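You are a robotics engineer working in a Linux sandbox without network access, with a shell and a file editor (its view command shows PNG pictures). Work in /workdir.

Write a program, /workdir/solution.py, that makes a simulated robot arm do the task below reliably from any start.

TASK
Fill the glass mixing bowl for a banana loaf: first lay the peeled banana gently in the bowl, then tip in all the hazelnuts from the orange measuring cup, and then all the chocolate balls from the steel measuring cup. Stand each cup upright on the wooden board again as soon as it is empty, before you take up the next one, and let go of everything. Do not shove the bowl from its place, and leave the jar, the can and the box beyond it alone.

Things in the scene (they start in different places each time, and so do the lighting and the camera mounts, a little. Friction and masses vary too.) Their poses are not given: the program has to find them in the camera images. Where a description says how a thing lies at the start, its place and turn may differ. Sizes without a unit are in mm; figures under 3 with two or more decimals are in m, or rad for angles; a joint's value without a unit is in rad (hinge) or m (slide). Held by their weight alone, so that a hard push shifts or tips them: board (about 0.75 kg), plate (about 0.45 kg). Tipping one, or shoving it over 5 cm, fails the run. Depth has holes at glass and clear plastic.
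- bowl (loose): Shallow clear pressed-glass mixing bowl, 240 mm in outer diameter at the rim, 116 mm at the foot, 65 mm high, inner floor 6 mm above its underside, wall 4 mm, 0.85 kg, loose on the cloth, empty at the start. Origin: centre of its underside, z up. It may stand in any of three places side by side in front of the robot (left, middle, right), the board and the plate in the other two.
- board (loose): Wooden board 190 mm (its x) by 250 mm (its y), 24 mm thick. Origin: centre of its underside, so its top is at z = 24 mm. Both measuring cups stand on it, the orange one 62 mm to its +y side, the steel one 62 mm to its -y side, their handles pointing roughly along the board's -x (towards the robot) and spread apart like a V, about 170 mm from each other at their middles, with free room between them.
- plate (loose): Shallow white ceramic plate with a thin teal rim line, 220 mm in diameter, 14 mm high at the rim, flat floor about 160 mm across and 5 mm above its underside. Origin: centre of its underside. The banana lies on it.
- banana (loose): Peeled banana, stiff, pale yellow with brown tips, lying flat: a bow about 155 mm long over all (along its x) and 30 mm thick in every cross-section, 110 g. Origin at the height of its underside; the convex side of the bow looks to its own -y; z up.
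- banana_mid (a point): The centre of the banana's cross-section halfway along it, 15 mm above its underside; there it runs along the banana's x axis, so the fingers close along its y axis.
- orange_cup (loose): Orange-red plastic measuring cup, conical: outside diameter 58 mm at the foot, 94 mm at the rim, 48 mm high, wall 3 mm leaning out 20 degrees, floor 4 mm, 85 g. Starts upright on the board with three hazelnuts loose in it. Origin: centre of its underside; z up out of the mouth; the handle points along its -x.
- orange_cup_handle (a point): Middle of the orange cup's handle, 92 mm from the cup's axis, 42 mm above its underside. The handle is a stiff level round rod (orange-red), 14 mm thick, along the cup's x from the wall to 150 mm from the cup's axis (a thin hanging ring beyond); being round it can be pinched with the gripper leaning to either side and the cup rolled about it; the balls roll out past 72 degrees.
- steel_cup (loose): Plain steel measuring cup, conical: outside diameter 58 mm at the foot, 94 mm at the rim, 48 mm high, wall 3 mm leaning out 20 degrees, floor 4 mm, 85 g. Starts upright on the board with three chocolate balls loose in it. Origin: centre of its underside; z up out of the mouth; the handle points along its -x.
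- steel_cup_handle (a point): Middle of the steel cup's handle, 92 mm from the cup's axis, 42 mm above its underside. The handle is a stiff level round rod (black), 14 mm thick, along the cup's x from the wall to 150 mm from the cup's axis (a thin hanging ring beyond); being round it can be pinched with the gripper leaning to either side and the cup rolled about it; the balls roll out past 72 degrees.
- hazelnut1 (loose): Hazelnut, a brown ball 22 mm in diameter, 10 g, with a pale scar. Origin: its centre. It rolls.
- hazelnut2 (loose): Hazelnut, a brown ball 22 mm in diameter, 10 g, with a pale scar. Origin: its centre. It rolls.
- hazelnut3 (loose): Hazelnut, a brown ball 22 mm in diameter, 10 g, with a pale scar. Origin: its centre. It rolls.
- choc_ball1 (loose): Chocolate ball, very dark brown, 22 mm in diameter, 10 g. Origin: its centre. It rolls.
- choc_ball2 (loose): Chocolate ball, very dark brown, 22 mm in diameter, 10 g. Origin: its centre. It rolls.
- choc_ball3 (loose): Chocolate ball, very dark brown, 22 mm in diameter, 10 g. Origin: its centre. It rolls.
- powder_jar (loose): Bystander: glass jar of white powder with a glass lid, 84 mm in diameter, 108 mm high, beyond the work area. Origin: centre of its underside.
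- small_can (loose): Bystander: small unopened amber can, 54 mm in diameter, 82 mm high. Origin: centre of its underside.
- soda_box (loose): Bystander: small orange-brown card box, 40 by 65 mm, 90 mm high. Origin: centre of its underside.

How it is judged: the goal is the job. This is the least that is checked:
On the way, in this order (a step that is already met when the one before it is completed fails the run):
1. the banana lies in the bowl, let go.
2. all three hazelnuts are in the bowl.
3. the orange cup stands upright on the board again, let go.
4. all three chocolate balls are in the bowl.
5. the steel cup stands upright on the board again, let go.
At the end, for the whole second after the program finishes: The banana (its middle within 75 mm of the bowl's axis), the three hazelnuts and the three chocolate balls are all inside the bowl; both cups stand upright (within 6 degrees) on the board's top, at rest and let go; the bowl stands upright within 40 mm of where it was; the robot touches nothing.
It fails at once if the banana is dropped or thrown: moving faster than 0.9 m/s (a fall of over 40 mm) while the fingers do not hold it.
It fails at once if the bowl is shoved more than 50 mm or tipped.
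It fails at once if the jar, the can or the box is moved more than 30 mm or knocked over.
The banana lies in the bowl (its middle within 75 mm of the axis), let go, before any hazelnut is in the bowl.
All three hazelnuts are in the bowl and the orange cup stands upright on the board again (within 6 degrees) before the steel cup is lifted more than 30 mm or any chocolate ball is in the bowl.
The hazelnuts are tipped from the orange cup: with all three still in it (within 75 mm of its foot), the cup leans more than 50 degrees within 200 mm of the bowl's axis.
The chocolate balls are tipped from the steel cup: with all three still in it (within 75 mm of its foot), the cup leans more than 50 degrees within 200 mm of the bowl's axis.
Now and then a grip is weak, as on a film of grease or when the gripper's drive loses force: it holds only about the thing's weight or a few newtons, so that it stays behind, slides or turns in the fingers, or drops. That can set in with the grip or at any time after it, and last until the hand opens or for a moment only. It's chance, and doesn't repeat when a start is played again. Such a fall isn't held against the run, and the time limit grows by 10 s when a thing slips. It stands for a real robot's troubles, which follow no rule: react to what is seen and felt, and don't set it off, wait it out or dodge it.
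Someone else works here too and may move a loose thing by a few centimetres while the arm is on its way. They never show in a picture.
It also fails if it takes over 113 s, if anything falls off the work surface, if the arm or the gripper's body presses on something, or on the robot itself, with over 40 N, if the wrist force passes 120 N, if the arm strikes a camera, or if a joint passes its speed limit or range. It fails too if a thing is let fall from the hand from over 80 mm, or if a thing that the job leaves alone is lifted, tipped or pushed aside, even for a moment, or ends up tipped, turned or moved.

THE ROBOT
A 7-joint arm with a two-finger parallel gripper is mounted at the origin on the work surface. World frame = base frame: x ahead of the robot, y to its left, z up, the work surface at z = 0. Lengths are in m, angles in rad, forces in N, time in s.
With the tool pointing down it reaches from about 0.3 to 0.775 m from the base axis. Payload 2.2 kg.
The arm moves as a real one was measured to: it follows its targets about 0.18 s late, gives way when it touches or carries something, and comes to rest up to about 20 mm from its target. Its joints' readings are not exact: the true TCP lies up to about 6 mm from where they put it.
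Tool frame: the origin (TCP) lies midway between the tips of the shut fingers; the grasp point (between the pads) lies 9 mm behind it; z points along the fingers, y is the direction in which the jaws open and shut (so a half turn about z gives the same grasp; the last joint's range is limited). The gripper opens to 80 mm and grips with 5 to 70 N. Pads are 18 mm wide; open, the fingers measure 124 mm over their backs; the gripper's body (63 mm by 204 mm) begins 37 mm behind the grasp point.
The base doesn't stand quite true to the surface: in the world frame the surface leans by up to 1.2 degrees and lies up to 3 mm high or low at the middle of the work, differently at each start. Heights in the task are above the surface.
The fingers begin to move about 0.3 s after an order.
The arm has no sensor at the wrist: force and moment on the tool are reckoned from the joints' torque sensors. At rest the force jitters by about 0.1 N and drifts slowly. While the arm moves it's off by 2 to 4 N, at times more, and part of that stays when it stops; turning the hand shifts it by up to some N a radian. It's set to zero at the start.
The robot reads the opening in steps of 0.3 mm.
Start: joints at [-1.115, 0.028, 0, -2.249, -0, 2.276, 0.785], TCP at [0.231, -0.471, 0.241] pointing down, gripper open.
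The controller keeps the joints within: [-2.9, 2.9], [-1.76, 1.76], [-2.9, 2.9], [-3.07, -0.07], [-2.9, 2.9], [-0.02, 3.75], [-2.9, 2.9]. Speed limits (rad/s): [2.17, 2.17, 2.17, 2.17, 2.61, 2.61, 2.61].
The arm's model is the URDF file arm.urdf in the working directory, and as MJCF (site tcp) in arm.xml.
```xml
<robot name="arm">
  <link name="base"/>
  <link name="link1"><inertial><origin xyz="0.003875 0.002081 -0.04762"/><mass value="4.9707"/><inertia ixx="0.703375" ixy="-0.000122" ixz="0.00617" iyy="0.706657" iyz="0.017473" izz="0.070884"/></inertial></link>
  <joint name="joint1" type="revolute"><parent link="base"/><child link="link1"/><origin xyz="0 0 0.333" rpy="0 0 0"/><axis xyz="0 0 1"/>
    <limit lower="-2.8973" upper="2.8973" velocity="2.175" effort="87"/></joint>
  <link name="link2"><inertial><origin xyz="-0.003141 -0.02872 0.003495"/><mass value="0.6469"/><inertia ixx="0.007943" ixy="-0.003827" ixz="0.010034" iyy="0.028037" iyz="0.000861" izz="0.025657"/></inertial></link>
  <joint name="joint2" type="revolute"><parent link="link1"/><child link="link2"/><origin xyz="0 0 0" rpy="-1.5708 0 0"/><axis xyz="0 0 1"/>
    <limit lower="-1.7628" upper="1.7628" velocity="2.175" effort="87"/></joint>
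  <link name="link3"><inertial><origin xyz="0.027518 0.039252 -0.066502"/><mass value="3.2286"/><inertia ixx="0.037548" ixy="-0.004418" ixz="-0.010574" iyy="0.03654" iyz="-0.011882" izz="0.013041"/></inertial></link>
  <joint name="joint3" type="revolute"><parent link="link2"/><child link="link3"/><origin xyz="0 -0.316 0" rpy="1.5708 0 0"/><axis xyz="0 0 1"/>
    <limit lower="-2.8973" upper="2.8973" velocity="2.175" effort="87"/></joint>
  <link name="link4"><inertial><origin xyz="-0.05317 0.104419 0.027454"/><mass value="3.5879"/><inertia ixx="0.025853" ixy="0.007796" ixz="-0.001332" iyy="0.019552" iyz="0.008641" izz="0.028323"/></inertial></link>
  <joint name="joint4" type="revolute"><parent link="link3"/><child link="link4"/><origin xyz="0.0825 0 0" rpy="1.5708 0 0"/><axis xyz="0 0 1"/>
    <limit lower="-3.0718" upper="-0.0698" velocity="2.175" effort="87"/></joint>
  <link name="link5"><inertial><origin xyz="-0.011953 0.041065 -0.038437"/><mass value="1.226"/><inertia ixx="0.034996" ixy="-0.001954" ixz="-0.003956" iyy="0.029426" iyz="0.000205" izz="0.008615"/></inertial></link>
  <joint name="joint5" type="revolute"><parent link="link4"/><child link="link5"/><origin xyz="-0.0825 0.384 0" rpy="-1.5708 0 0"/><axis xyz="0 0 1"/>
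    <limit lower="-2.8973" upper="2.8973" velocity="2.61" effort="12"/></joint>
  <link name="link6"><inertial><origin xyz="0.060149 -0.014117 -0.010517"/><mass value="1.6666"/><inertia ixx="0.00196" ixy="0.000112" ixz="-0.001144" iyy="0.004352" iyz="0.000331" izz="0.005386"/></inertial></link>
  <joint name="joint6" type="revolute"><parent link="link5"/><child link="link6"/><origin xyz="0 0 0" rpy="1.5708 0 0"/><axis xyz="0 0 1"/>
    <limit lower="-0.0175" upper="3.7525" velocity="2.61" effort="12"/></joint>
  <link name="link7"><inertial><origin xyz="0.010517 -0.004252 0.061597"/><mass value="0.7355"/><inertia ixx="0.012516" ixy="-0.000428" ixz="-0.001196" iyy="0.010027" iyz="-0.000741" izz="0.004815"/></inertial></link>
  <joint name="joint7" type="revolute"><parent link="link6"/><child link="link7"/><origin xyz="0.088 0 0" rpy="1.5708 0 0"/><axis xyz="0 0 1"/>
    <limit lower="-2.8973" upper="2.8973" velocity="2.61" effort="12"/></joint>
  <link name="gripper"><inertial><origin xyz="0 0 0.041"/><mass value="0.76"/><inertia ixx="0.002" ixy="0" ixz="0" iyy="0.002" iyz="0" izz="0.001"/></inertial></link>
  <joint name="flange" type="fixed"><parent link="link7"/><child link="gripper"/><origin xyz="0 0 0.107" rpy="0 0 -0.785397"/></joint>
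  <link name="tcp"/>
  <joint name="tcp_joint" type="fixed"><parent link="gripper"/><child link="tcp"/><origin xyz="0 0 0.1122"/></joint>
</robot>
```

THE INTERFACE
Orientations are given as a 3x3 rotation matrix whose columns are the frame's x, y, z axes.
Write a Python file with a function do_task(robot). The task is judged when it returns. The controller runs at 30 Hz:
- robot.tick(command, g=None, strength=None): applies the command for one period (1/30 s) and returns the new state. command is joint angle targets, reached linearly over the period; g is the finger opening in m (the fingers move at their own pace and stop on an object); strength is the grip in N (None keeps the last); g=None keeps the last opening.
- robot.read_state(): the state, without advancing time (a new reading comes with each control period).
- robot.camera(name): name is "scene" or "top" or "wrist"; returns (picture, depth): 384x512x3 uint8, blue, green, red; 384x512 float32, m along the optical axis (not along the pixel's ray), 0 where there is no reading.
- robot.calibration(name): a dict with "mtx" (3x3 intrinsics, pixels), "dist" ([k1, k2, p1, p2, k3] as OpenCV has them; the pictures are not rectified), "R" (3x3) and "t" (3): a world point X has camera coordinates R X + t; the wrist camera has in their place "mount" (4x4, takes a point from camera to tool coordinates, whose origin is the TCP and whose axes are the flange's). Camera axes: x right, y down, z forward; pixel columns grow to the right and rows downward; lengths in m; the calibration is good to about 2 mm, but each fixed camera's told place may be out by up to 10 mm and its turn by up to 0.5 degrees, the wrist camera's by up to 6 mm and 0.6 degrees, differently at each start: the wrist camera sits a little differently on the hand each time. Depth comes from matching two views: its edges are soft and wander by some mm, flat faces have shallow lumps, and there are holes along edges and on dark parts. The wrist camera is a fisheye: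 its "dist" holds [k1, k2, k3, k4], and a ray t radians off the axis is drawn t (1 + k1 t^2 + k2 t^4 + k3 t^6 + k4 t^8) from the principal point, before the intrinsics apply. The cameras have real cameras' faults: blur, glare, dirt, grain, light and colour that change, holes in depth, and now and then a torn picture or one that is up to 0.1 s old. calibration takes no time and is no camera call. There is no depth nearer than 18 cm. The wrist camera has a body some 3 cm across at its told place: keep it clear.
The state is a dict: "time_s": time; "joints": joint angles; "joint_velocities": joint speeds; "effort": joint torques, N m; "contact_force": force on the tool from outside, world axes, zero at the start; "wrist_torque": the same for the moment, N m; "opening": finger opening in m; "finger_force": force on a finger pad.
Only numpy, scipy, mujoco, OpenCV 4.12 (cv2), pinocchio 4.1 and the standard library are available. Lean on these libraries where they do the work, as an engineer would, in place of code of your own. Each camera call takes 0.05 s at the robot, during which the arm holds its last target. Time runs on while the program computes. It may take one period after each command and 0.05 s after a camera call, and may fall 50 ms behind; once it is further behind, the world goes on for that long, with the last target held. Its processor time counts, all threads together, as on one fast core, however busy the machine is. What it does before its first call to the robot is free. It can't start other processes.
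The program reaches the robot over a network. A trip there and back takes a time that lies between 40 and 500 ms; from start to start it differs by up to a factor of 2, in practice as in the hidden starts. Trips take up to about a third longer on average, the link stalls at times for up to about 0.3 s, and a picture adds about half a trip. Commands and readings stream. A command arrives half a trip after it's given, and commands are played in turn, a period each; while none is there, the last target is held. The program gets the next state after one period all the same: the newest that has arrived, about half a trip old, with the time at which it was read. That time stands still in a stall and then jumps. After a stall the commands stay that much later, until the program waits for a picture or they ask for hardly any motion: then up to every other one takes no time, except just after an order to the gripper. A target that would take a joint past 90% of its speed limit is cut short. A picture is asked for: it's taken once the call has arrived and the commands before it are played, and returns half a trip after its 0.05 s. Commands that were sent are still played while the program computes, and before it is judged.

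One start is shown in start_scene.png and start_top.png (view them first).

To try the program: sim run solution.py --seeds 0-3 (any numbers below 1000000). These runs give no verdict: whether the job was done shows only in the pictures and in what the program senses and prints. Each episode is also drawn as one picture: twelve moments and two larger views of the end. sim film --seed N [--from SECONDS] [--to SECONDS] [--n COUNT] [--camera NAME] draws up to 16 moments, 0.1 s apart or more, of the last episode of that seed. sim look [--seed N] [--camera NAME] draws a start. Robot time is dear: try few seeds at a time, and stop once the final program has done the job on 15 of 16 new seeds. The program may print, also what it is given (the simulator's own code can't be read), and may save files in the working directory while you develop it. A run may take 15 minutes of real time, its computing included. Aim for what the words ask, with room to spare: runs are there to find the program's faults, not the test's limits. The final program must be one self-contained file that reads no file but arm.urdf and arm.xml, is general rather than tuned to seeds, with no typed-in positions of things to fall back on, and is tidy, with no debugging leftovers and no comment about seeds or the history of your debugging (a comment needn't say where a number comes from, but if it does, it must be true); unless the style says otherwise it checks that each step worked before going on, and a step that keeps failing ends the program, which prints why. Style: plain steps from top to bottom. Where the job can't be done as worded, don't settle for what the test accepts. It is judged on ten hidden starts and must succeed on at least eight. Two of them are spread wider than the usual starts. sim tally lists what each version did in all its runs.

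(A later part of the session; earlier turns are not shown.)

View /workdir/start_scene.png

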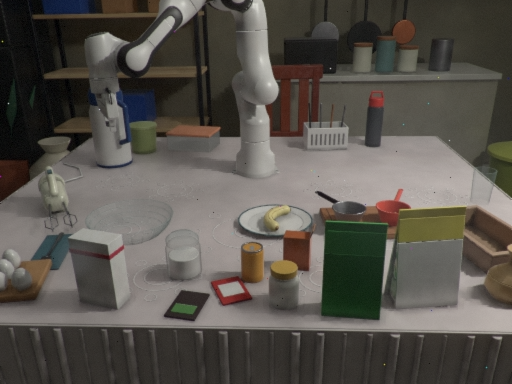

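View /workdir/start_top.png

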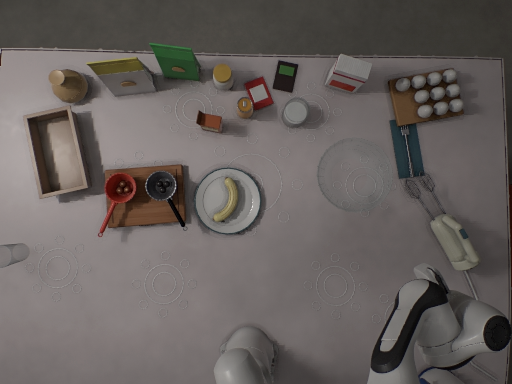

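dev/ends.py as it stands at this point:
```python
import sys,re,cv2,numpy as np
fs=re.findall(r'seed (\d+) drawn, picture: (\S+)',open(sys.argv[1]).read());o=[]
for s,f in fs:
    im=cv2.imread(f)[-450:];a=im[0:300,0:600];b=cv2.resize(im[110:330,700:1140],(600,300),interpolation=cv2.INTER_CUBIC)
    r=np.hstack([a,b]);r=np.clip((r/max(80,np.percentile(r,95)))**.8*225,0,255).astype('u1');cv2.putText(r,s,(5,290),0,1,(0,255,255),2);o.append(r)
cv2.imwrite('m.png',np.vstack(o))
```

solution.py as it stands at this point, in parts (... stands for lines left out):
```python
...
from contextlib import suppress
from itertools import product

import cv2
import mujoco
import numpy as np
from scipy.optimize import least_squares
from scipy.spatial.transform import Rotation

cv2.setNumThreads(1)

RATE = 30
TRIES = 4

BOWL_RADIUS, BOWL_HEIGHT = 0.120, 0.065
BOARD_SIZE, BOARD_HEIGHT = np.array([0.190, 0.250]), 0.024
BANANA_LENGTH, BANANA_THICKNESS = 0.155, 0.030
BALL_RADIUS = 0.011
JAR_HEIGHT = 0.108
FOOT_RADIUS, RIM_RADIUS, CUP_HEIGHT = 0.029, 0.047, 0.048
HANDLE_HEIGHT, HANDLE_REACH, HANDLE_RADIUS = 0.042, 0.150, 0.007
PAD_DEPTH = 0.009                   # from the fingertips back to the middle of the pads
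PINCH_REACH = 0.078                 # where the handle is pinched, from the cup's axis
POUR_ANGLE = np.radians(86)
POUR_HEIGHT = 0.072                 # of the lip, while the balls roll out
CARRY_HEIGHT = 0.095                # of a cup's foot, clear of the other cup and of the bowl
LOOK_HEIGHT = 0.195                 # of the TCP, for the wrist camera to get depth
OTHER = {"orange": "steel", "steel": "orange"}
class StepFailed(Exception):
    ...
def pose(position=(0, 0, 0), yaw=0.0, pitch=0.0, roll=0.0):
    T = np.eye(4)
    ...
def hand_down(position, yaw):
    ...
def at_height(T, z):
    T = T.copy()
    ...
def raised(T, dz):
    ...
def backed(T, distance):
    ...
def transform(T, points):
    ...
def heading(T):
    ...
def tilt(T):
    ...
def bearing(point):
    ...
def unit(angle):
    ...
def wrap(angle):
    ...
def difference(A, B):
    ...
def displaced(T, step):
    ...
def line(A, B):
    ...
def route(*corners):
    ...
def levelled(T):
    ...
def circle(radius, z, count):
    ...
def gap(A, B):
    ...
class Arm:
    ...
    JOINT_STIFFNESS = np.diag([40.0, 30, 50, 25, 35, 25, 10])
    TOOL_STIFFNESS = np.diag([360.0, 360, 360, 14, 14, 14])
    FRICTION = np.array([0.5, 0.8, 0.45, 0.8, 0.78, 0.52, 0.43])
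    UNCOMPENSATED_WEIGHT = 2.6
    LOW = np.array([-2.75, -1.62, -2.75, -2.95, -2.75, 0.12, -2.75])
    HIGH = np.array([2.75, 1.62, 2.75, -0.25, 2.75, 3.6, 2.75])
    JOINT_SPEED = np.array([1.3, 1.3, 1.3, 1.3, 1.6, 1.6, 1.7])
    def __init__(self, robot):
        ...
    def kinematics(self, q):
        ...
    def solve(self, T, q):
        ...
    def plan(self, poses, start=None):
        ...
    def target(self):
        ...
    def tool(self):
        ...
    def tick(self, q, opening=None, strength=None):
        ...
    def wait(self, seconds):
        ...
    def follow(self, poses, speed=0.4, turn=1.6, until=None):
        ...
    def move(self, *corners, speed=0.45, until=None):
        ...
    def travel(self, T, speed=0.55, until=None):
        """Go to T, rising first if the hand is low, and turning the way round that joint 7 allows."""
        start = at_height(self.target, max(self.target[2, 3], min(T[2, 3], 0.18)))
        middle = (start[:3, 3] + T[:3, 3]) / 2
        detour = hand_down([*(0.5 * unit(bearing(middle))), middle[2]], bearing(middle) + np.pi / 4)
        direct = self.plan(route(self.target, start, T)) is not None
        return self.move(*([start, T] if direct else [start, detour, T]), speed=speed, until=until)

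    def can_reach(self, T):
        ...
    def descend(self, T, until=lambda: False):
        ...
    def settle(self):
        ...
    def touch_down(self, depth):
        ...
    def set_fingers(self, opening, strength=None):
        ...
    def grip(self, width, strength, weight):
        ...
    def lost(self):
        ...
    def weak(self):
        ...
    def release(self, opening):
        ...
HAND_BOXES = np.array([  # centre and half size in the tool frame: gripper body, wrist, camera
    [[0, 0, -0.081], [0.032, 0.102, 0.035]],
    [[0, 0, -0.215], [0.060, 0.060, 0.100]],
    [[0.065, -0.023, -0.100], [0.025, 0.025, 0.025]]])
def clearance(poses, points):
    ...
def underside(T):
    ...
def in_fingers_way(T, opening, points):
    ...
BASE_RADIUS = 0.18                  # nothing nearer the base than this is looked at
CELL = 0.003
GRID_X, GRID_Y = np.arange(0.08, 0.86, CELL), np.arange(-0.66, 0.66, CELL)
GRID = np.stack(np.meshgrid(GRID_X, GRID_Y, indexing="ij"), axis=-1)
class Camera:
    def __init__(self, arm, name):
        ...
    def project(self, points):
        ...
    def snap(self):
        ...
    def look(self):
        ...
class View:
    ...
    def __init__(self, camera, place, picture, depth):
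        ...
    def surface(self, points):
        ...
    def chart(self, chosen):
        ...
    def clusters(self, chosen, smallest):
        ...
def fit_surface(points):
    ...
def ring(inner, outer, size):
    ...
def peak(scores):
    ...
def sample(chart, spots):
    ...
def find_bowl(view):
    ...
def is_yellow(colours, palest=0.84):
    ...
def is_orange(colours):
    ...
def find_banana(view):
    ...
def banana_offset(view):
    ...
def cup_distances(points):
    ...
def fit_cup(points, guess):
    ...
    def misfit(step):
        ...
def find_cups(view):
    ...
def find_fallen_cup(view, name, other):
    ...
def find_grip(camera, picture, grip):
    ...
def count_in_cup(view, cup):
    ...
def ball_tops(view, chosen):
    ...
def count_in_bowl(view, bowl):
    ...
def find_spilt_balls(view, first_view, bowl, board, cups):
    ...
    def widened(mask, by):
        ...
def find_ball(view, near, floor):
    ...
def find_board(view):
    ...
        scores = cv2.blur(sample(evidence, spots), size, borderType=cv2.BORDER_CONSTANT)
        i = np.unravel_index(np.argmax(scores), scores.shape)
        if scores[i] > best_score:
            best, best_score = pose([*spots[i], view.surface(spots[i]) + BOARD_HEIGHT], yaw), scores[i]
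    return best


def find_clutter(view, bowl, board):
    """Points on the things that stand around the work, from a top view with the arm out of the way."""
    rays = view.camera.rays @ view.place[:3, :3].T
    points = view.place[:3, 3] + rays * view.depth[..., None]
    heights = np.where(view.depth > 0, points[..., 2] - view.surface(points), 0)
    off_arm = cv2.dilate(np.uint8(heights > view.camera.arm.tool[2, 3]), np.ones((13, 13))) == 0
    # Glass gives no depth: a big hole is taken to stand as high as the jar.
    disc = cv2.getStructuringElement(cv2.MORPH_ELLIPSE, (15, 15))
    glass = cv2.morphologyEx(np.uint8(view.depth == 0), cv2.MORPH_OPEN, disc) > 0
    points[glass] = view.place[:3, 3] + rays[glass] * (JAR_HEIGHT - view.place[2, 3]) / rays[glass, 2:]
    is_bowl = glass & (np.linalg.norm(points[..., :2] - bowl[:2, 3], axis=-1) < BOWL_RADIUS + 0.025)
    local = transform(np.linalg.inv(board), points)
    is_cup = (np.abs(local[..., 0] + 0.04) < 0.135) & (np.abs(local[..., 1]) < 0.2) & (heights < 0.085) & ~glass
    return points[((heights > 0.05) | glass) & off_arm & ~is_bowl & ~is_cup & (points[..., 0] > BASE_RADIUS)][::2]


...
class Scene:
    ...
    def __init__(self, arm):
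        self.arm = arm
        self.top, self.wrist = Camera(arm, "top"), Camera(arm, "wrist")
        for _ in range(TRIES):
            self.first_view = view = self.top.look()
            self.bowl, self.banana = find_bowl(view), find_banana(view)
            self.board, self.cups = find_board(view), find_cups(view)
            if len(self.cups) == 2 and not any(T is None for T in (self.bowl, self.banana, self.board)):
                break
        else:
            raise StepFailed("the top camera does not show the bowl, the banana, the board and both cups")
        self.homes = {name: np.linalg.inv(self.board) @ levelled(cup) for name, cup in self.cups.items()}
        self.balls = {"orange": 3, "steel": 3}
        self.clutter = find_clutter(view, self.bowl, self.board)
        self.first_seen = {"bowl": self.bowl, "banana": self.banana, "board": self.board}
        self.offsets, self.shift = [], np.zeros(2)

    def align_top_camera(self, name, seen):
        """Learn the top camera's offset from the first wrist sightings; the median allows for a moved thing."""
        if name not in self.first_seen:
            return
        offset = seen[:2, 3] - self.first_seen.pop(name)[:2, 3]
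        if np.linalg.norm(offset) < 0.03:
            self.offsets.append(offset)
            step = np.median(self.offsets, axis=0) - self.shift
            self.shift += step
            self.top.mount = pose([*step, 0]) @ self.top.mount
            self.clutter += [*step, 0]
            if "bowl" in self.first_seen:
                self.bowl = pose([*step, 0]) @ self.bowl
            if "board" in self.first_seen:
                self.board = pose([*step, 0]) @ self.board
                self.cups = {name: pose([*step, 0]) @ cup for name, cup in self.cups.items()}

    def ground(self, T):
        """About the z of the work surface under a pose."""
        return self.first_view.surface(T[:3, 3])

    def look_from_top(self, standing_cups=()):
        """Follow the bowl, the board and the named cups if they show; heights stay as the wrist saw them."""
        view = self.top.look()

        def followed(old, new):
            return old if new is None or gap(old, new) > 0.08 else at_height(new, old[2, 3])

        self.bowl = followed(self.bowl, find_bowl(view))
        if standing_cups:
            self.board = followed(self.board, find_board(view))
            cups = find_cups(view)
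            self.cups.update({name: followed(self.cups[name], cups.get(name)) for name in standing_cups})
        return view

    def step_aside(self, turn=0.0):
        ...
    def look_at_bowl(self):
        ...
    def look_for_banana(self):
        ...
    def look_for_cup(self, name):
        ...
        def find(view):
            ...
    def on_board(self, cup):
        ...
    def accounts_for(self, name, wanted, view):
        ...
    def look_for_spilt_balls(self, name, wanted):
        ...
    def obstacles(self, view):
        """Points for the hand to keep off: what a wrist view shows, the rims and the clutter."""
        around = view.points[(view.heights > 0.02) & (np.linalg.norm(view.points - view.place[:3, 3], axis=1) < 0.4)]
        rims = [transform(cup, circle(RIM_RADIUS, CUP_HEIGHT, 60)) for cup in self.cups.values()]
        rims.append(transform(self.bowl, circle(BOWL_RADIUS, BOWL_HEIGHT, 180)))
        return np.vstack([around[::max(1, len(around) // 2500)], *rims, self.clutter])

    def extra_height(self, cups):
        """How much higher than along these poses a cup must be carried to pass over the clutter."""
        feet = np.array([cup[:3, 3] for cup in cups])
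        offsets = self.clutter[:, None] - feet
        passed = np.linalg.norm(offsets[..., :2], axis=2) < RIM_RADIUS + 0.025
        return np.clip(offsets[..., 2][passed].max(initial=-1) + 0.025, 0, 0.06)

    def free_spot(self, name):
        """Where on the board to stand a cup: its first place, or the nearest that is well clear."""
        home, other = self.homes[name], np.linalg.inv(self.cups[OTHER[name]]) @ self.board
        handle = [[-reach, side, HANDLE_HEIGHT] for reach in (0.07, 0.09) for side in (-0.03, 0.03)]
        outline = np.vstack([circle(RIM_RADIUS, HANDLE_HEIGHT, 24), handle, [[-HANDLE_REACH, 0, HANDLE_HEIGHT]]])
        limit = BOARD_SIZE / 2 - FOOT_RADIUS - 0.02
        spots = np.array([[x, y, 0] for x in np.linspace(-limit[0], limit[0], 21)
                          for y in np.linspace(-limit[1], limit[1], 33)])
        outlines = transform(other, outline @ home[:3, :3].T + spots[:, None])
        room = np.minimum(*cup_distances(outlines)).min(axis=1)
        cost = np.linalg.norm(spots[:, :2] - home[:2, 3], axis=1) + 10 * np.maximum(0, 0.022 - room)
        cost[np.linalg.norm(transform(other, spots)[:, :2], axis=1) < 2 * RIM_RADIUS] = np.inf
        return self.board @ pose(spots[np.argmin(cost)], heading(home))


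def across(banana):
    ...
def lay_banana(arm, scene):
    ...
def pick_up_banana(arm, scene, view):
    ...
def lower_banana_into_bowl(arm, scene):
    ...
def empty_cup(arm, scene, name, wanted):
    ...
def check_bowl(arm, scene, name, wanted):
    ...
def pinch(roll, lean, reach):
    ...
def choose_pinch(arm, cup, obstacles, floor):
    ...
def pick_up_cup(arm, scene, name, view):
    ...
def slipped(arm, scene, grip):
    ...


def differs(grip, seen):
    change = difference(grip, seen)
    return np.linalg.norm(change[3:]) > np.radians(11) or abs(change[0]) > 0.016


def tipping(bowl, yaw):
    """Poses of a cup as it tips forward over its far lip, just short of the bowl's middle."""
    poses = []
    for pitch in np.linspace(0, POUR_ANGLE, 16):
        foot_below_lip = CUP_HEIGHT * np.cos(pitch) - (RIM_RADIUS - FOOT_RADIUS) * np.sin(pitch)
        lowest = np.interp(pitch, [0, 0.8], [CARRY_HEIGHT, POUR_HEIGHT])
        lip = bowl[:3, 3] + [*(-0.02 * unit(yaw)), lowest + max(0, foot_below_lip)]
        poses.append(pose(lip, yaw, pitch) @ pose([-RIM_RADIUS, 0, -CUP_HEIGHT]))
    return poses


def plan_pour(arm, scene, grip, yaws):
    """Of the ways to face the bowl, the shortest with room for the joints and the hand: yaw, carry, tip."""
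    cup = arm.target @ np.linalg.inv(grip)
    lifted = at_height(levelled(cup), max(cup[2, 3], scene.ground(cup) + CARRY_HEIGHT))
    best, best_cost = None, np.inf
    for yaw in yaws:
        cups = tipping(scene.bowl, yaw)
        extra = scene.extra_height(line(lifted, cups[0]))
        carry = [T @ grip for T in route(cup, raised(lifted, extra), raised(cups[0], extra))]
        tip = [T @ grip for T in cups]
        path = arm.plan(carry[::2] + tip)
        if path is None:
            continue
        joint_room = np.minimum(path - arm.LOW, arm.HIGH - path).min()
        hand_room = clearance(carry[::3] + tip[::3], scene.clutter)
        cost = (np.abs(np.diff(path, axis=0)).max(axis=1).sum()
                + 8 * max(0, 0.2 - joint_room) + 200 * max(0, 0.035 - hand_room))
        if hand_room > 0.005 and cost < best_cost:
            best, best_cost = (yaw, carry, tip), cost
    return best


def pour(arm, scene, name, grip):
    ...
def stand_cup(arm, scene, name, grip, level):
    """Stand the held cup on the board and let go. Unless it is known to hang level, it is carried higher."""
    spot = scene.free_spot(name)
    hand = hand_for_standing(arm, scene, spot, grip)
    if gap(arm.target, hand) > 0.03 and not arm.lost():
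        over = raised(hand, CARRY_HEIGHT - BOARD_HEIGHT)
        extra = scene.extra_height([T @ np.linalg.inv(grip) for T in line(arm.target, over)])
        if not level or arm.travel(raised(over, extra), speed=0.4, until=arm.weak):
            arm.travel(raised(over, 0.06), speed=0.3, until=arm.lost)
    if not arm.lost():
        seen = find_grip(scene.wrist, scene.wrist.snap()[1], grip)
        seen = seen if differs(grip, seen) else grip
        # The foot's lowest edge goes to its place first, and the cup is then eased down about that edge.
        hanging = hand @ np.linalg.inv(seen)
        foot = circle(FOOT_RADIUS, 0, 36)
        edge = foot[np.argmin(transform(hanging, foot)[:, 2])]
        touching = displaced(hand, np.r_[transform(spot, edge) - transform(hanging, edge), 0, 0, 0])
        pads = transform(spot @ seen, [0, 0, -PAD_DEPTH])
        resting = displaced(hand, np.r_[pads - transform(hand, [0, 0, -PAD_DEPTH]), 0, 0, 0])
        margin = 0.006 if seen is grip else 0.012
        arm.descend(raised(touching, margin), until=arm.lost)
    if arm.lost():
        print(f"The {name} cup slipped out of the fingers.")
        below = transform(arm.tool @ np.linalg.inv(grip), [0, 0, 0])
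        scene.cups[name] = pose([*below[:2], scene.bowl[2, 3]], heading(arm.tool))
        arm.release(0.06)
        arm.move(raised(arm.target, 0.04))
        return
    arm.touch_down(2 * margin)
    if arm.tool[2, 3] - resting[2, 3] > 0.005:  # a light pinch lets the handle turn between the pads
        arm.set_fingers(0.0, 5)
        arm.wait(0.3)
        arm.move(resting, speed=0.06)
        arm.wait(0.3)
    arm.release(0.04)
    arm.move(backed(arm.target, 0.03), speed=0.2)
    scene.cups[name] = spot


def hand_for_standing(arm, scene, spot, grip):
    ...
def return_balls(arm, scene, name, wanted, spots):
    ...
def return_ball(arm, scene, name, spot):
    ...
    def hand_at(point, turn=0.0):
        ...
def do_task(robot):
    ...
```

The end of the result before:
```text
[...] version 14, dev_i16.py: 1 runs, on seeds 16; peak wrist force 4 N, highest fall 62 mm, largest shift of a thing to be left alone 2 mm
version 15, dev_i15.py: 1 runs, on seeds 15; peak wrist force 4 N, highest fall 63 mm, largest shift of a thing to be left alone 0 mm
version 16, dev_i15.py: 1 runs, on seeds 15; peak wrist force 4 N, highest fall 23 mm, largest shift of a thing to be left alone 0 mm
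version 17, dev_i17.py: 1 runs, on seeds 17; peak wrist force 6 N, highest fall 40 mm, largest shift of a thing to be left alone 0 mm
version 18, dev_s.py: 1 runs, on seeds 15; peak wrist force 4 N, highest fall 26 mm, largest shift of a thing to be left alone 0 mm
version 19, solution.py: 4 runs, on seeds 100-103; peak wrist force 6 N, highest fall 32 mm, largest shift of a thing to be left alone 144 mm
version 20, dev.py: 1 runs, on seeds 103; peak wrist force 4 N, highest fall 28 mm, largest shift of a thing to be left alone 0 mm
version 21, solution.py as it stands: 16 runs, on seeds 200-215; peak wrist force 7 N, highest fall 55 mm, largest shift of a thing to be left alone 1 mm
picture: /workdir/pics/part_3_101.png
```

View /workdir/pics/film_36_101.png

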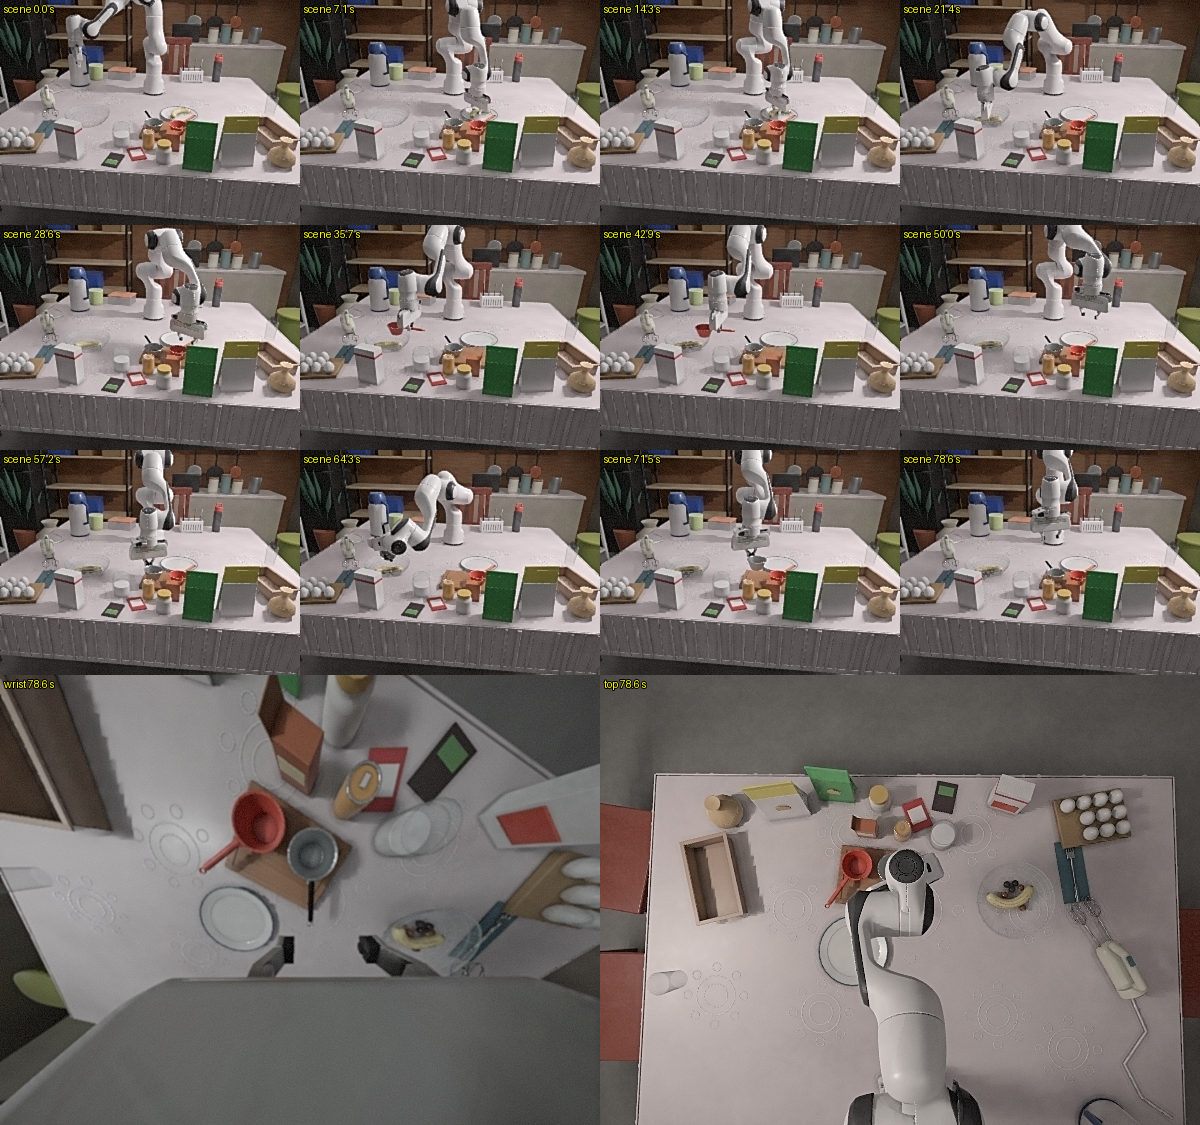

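```bash
cd /workdir; python3 - <<'E'
import subprocess,re,cv2,numpy as np
o=[]
for s in(100,101,102,103):
    f=re.search(r'picture: (\S+)',subprocess.run(f'sim film --seed {s} --from 0 --to 1 --n 4 --camera top',shell=True,capture_output=True,text=True).stdout)[1]
    a=cv2.imread(f)[:450,:600];b=cv2.imread(f'pics/film_36_{s}.png')[-450:,600:]
    o.append(np.hstack([a,b,cv2.absdiff(cv2.GaussianBlur(a,(3,3),0),cv2.GaussianBlur(b,(3,3),0))*2])[70:400])
cv2.imwrite('dev/m.png',np.vstack(o))
E
```

View /workdir/dev/m.png

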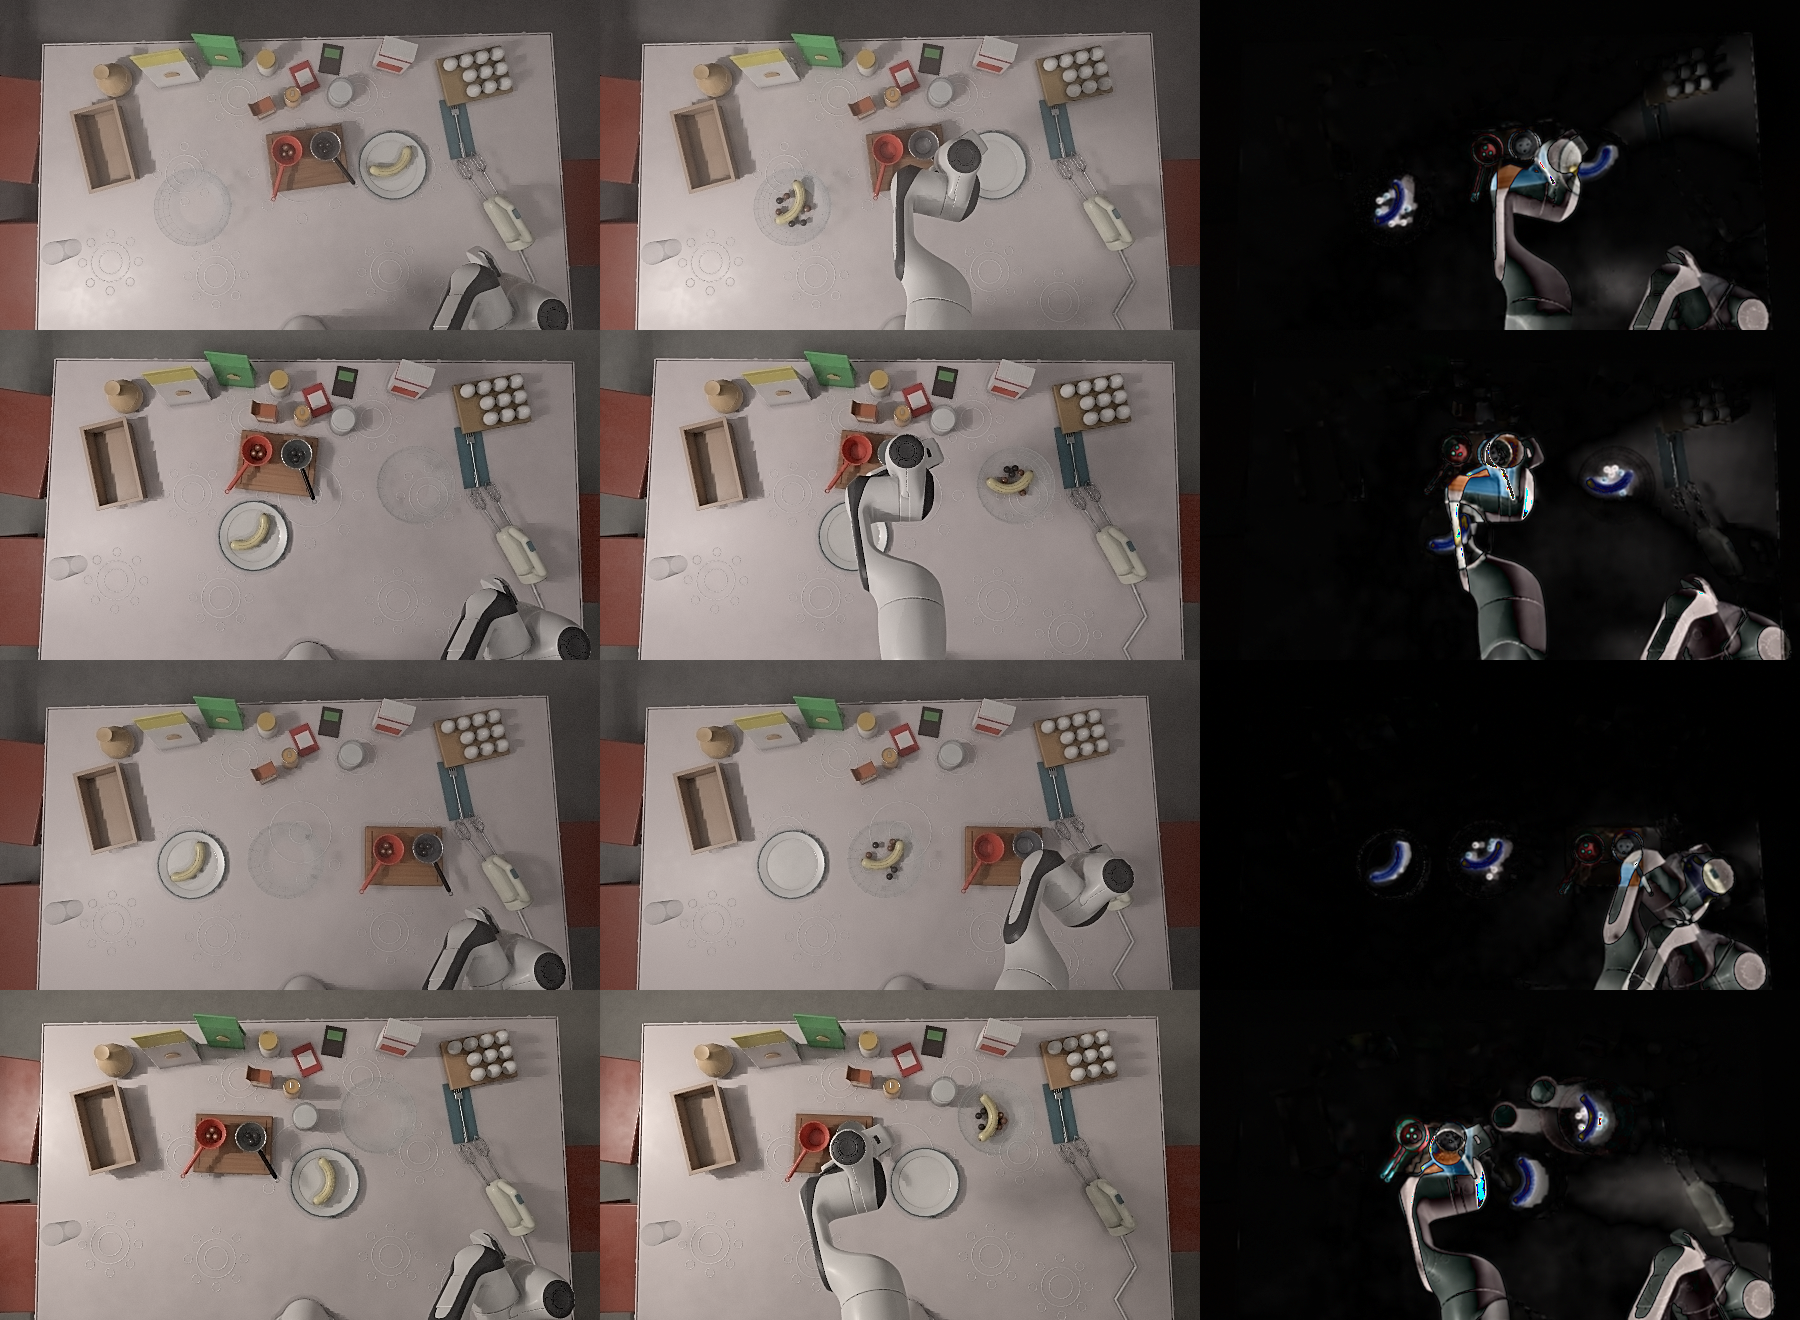

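```bash
cd /workdir; python3 - <<'E'
def rep(s,a,b):
    assert a in s,a
    return s.replace(a,b)
def cut(s,a,b,new):
    i=s.index(a);j=s.index(b,i);return s[:i]+new+s[j:]
s=open('solution.py').read()
s=rep(s,'''    points[glass] = view.place[:3, 3] + rays[glass] * (JAR_HEIGHT - view.place[2, 3]) / rays[glass, 2:]
''','''    points[glass] = view.place[:3, 3] + rays[glass] * (JAR_HEIGHT - view.place[2, 3]) / rays[glass, 2:]
    points[glass, 2] += view.surface(points[glass])
''')
s=rep(s,"self.offsets, self.shift = [], np.zeros(2)","self.offsets, self.shift = [], np.zeros(3)")
s=cut(s,"    def align_top_camera","    def look_from_top",'''    def align_top_camera(self, name, seen):
        """Learn the top camera's offset from the first wrist sightings.

        Sideways it is their median, which allows for a moved thing. In height it is the largest, to be safe.
        """
        if name not in self.first_seen:
            return
        offset = seen[:3, 3] - self.first_seen.pop(name)[:3, 3]
        if np.linalg.norm(offset) < 0.035:
            self.offsets.append(offset)
            step = np.r_[np.median(self.offsets, axis=0)[:2], np.max(self.offsets, axis=0)[2]] - self.shift
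            self.shift += step
            self.clutter += step
            sideways = pose([*step[:2], 0])
            self.top.mount = sideways @ self.top.mount
            if "bowl" in self.first_seen:
                self.bowl = sideways @ self.bowl
            if "board" in self.first_seen:
                self.board = sideways @ self.board
                self.cups = {name: sideways @ cup for name, cup in self.cups.items()}

    def ground(self, T):
        """About the z of the work surface under a pose."""
        return self.first_view.surface(T[:3, 3]) + self.shift[2]

''')
s=cut(s,"    def extra_height","    def free_spot",'''    def extra_height(self, cups):
        """How much higher than along these poses a held cup must be carried to pass over the clutter."""
        # Its foot, the fingertips and the end of its handle.
        lowest = [[0, 0, 0]] + [[-reach, 0, HANDLE_HEIGHT - PAD_DEPTH] for reach in (PINCH_REACH, HANDLE_REACH)]
        points = np.vstack([transform(cup, lowest) for cup in cups])
        below = KDTree(self.clutter[:, :2]).query_ball_point(points[:, :2], RIM_RADIUS + 0.025)
        needed = max(self.clutter[near, 2].max(initial=-1) - point[2] for near, point in zip(below, points))
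        return np.clip(needed + 0.03, 0, 0.07)

''')
s=rep(s,"from scipy.spatial.transform","from scipy.spatial import KDTree\nfrom scipy.spatial.transform")
s=rep(s,"def tipping(bowl, yaw):","def tipping(bowl, yaw, start_height):")
s=rep(s,"[CARRY_HEIGHT, POUR_HEIGHT]","[start_height, POUR_HEIGHT]")
s=cut(s,"        cups = tipping(scene.bowl, yaw)","        path = arm.plan(carry",'''        cups = tipping(scene.bowl, yaw, CARRY_HEIGHT)
        extra = scene.extra_height(line(lifted, cups[0]))
        carry = [T @ grip for T in route(cup, raised(lifted, extra), raised(cups[0], extra))]
        tip = [T @ grip for T in tipping(scene.bowl, yaw, CARRY_HEIGHT + scene.extra_height(cups[:1]))]
''')
s=rep(s,'''    lifted = at_height(levelled(cup), max(cup[2, 3], scene.ground(cup) + CARRY_HEIGHT))
''','''    lifted = at_height(levelled(cup), max(cup[2, 3], scene.ground(cup) + CARRY_HEIGHT))
''')
# rise fully before setting off when something has to be passed over
s=rep(s,'''        extra = scene.extra_height([T @ np.linalg.inv(grip) for T in line(arm.target, over)])
        if not level or arm.travel(raised(over, extra), speed=0.4, until=arm.weak):
            arm.travel(raised(over, 0.06), speed=0.3, until=arm.lost)
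''','''        way = [arm.target] + line(arm.target, over)
        extra = scene.extra_height([T @ np.linalg.inv(grip) for T in way])
        if not level or arm.travel(raised(over, extra), speed=0.4, until=arm.weak):
            arm.travel(raised(over, extra + 0.06), speed=0.3, until=arm.lost)
''')
s=rep(s,"min(T[2, 3], 0.18)))","min(T[2, 3], 0.24)))")
open('solution.py','w').write(s)
E
cp solution.py dev/; cd dev; cp ../arm.xml .; OMP_NUM_THREADS=1 OPENBLAS_NUM_THREADS=1 python3 v13.py
python3 - <<'E'
import pickle,glob,numpy as np
from solution import *
for fn in sorted(glob.glob('data/r_282*.pkl'))+glob.glob('data/r_29304*.pkl'):
    D=pickle.load(open(fn,'rb'))
    class FR:
        def read_state(s): return D['pics'][0][2]
    a=Arm(FR());L=D['log'];o=[]
    for p,n in zip(L,L[1:]):
        if (p[2]['finger_force']>2)!=(n[2]['finger_force']>2): o.append(('grip' if n[2]['finger_force']>2 else 'rel')+f"{a.kinematics(p[2]['joints'])[0][2,3]*1e3:.0f}")
    print(fn,*o,[l for l in open(fn[:-3]+'txt').read().split('\n') if 'w:banana (' in l or 'w:bowl' in l][1:3])
E
cd ..; python3 - <<'E'
import subprocess,re,cv2,numpy as np
o=[]
for s in range(300,348):
    f=re.search(r'picture: (\S+)',subprocess.run(f'sim look --seed {s} --camera top',shell=True,capture_output=True,text=True).stdout)[1]
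    a=cv2.resize(cv2.imread(f)[60:280,60:460],None,fx=.7,fy=.7,interpolation=cv2.INTER_AREA);cv2.putText(a,str(s),(3,148),0,.6,(0,255,255),2);o.append(a)
cv2.imwrite('dev/m.png',np.vstack([np.hstack(o[i:i+6]) for i in range(0,48,6)]))
E
```

View /workdir/dev/m.png

```text
  ok [ 0.5  -0.39  0.  ] [0.41 0.03 0.  ] [('orange', np.float64(0.025), 180)] 1.69
0 109 0.18922387081651368
data/r_28267_16f4.pkl grip19 rel23 grip63 rel61 grip62 rel62 ['10.1 w:bowl ([644, -120, 6] 0 0)', '16.3 w:banana ([646, -130, 27] -167 0)']
data/r_28269_782e.pkl grip14 rel28 grip55 rel55 grip53 rel53 ['9.7 w:bowl ([629, 330, 10] 0 0)', '15.7 w:banana ([632, 328, 31] -173 0)']
data/r_28272_2e13.pkl grip20 rel24 grip66 rel65 grip69 rel68 ['9.6 w:bowl ([611, 291, 7] 0 0)', '15.5 w:banana ([616, 285, 29] -173 0)']
data/r_28285_743f.pkl grip16 rel18 grip56 rel59 grip56 rel54 grip57 rel57 ['11.0 w:bowl ([548, 357, 1] 0 0)', '17.2 w:banana ([555, 356, 22] 83 0)']
data/r_29304_7812.pkl grip9 rel19 grip56 rel55 grip55 rel55 ['9.6 w:bowl ([641, -243, 2] 0 0)', '15.6 w:banana ([643, -253, 23] 175 0)']
```

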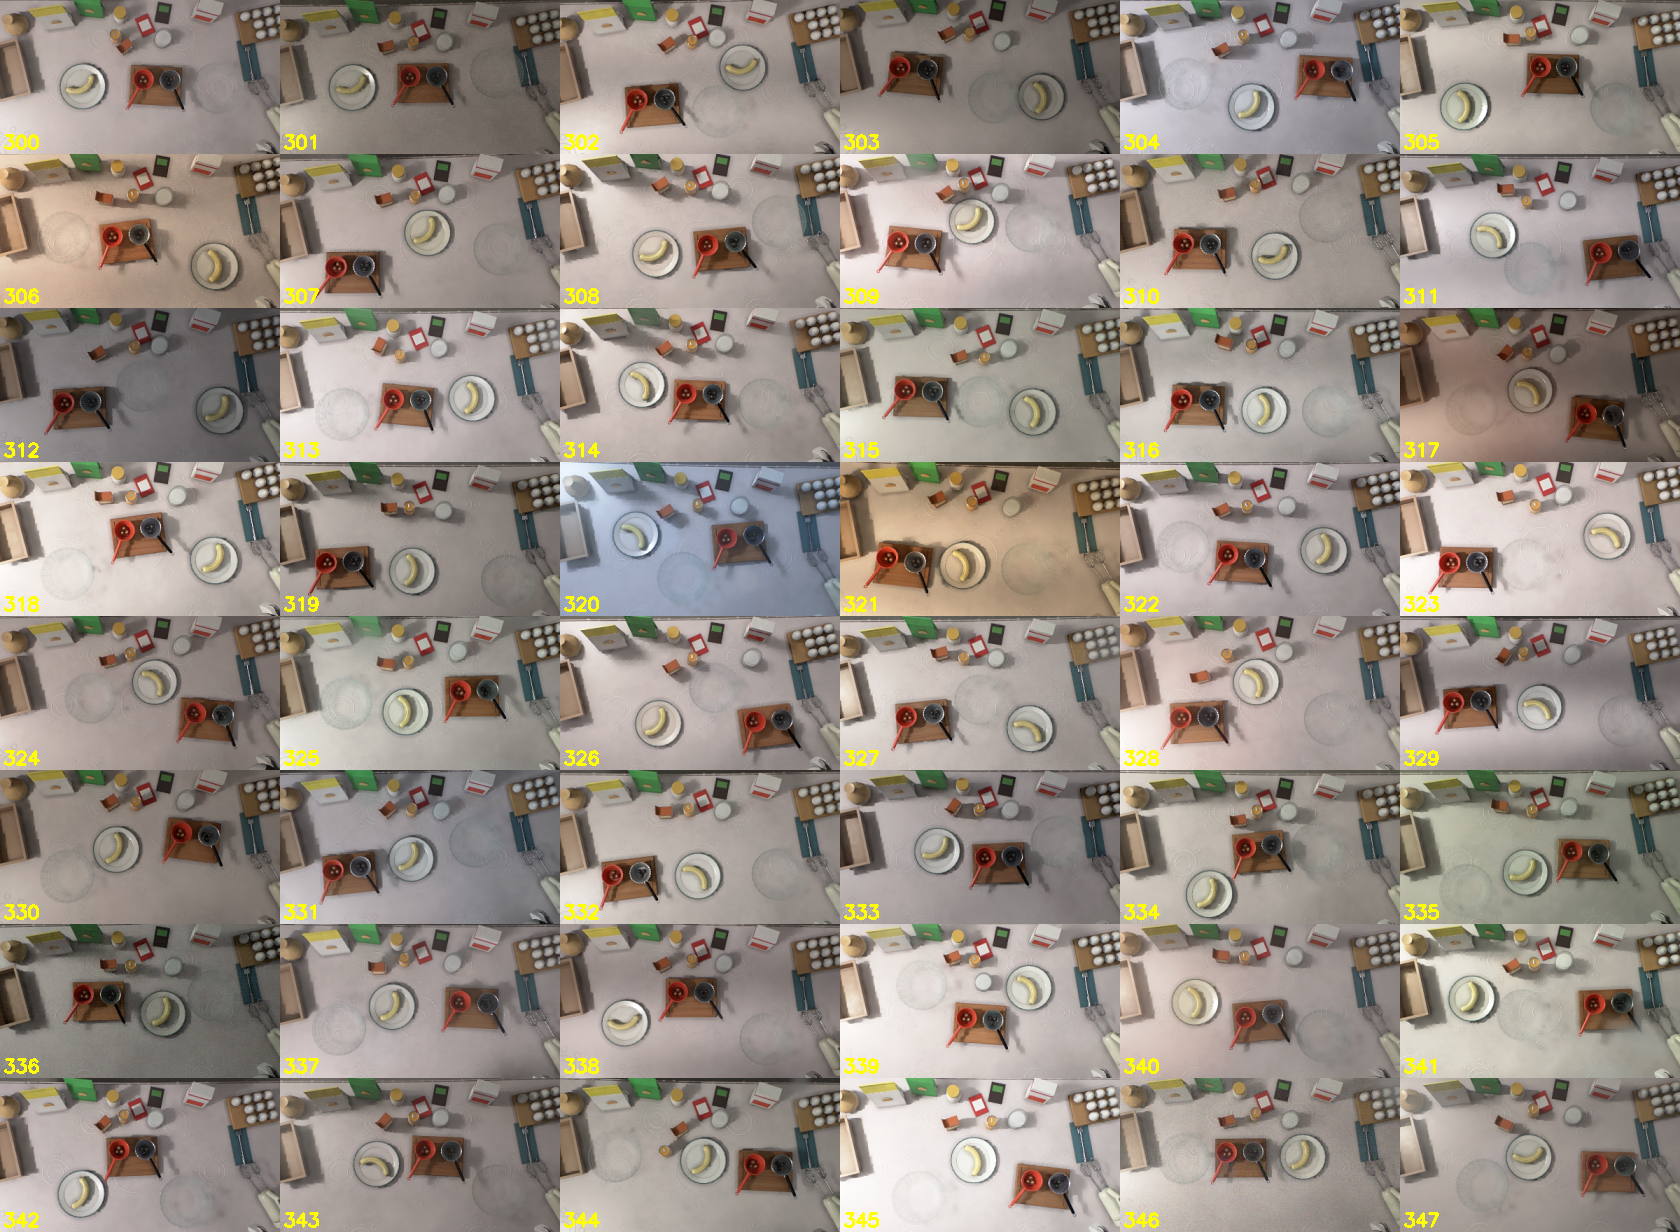

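```bash
cd /workdir; python3 - <<'E'
def rep(s,a,b):
    assert a in s,a
    return s.replace(a,b)
def cut(s,a,b,new):
    i=s.index(a);j=s.index(b,i);return s[:i]+new+s[j:]
s=open('solution.py').read()
s=rep(s,"def find_clutter(view, bowl, board):","def find_clutter(view, bowl, cups):")
s=rep(s,"find_clutter(view, self.bowl, self.board)","find_clutter(view, self.bowl, self.cups.values())")
s=cut(s,"    local = transform(np.linalg.inv(board), points)\n    is_cup","\n\n# ------",'''    points = points[((heights > 0.05) | glass) & off_arm & ~is_bowl & (points[..., 0] > BASE_RADIUS)][::2]
    for cup in cups:
        points = points[np.minimum(*cup_distances(transform(np.linalg.inv(cup), points))) > 0.028]
    return points
''')
open('solution.py','w').write(s)
E
cp solution.py dev/; cd dev; python3 - <<'E'
import pickle,glob,numpy as np
from solution import *
for fn in sorted(glob.glob('data/r_*.pkl'))[6::2]:
    D=pickle.load(open(fn,'rb'))
    class FR:
        def calibration(s,n): return D['cal'][n]
        def read_state(s): return D['pics'][0][2]
        def camera(s,n): return D['pics'][0][1]
    sc=Scene(Arm(FR()));print(fn,len(sc.clutter),[round(np.linalg.norm(sc.clutter[:,:2]-T[:2,3],axis=1).min(),3) for T in(sc.bowl,sc.banana,*sc.cups.values(),*[c@pose([-.16,0,0]) for c in sc.cups.values()])])
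E
cd ..; md5sum solution.py; sim run solution.py --seeds 339,344,328,309 > dev/o1; grep -v drawn dev/o1; sim tally | tail -1; cd dev; python3 ends.py o1
```

View /workdir/dev/m.png

```text
data/r_26735_8aaf.pkl 4557 [np.float64(0.151), np.float64(0.257), np.float64(0.182), np.float64(0.171), np.float64(0.308), np.float64(0.316)]
data/r_27264_18eb.pkl 4513 [np.float64(0.171), np.float64(0.297), np.float64(0.129), np.float64(0.156), np.float64(0.272), np.float64(0.309)]
data/r_27296_ef50.pkl 4762 [np.float64(0.168), np.float64(0.189), np.float64(0.218), np.float64(0.121), np.float64(0.188), np.float64(0.226)]
data/r_27562_3ccd.pkl 4628 [np.float64(0.216), np.float64(0.166), np.float64(0.098), np.float64(0.126), np.float64(0.253), np.float64(0.255)]
data/r_27864_a651.pkl 4563 [np.float64(0.193), np.float64(0.162), np.float64(0.216), np.float64(0.278), np.float64(0.129), np.float64(0.383)]
data/r_27930_7f0b.pkl 4539 [np.float64(0.247), np.float64(0.151), np.float64(0.204), np.float64(0.202), np.float64(0.313), np.float64(0.299)]
data/r_28269_782e.pkl 4652 [np.float64(0.213), np.float64(0.134), np.float64(0.257), np.float64(0.199), np.float64(0.156), np.float64(0.326)]
data/r_28285_743f.pkl 4747 [np.float64(0.16), np.float64(0.15), np.float64(0.224), np.float64(0.225), np.float64(0.36), np.float64(0.32)]
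data/r_28461_782e.pkl 4681 [np.float64(0.212), np.float64(0.132), np.float64(0.255), np.float64(0.199), np.float64(0.154), np.float64(0.326)]
data/r_28655_92ba.pkl 4702 [np.float64(0.195), np.float64(0.284), np.float64(0.163), np.float64(0.102), np.float64(0.122), np.float64(0.246)]
01638a43286f162dd124c0ef06f796f5  solution.py
seed 339: ran (73.88 s, 1.39 s of it while the program computed)
  peaks (forces smoothed over 0.04 s; joint_speed as a share of its limit): {'wrist_N': 4.69, 'joint_speed': 0.65}
  printed:
    The orange cup's handle was not held firmly.
    The orange cup is not empty; taking it up again.
    Done: the bowl is filled and both cups stand on the board.
seed 344: ran (92.42 s, 1.89 s of it while the program computed)
  peaks (forces smoothed over 0.04 s; joint_speed as a share of its limit): {'wrist_N': 4.55, 'joint_speed': 0.62}
  printed:
    The cup is slipping in the fingers.
    The steel cup is not empty; taking it up again.
    Done: the bowl is filled and both cups stand on the board.
seed 328: ran (69.53 s, 1.58 s of it while the program computed)
  peaks (forces smoothed over 0.04 s; joint_speed as a share of its limit): {'wrist_N': 3.62, 'joint_speed': 0.64}
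  printed:
    Done: the bowl is filled and both cups stand on the board.
seed 309: ran (68.74 s, 1.48 s of it while the program computed)
  peaks (forces smoothed over 0.04 s; joint_speed as a share of its limit): {'wrist_N': 4.71, 'joint_speed': 0.64}
  printed:
    Done: the bowl is filled and both cups stand on the board.
4 run
version 22, solution.py as it stands: 4 runs, on seeds 309,328,339,344; peak wrist force 5 N, highest fall 43 mm, largest shift of a thing to be left alone 0 mm
```

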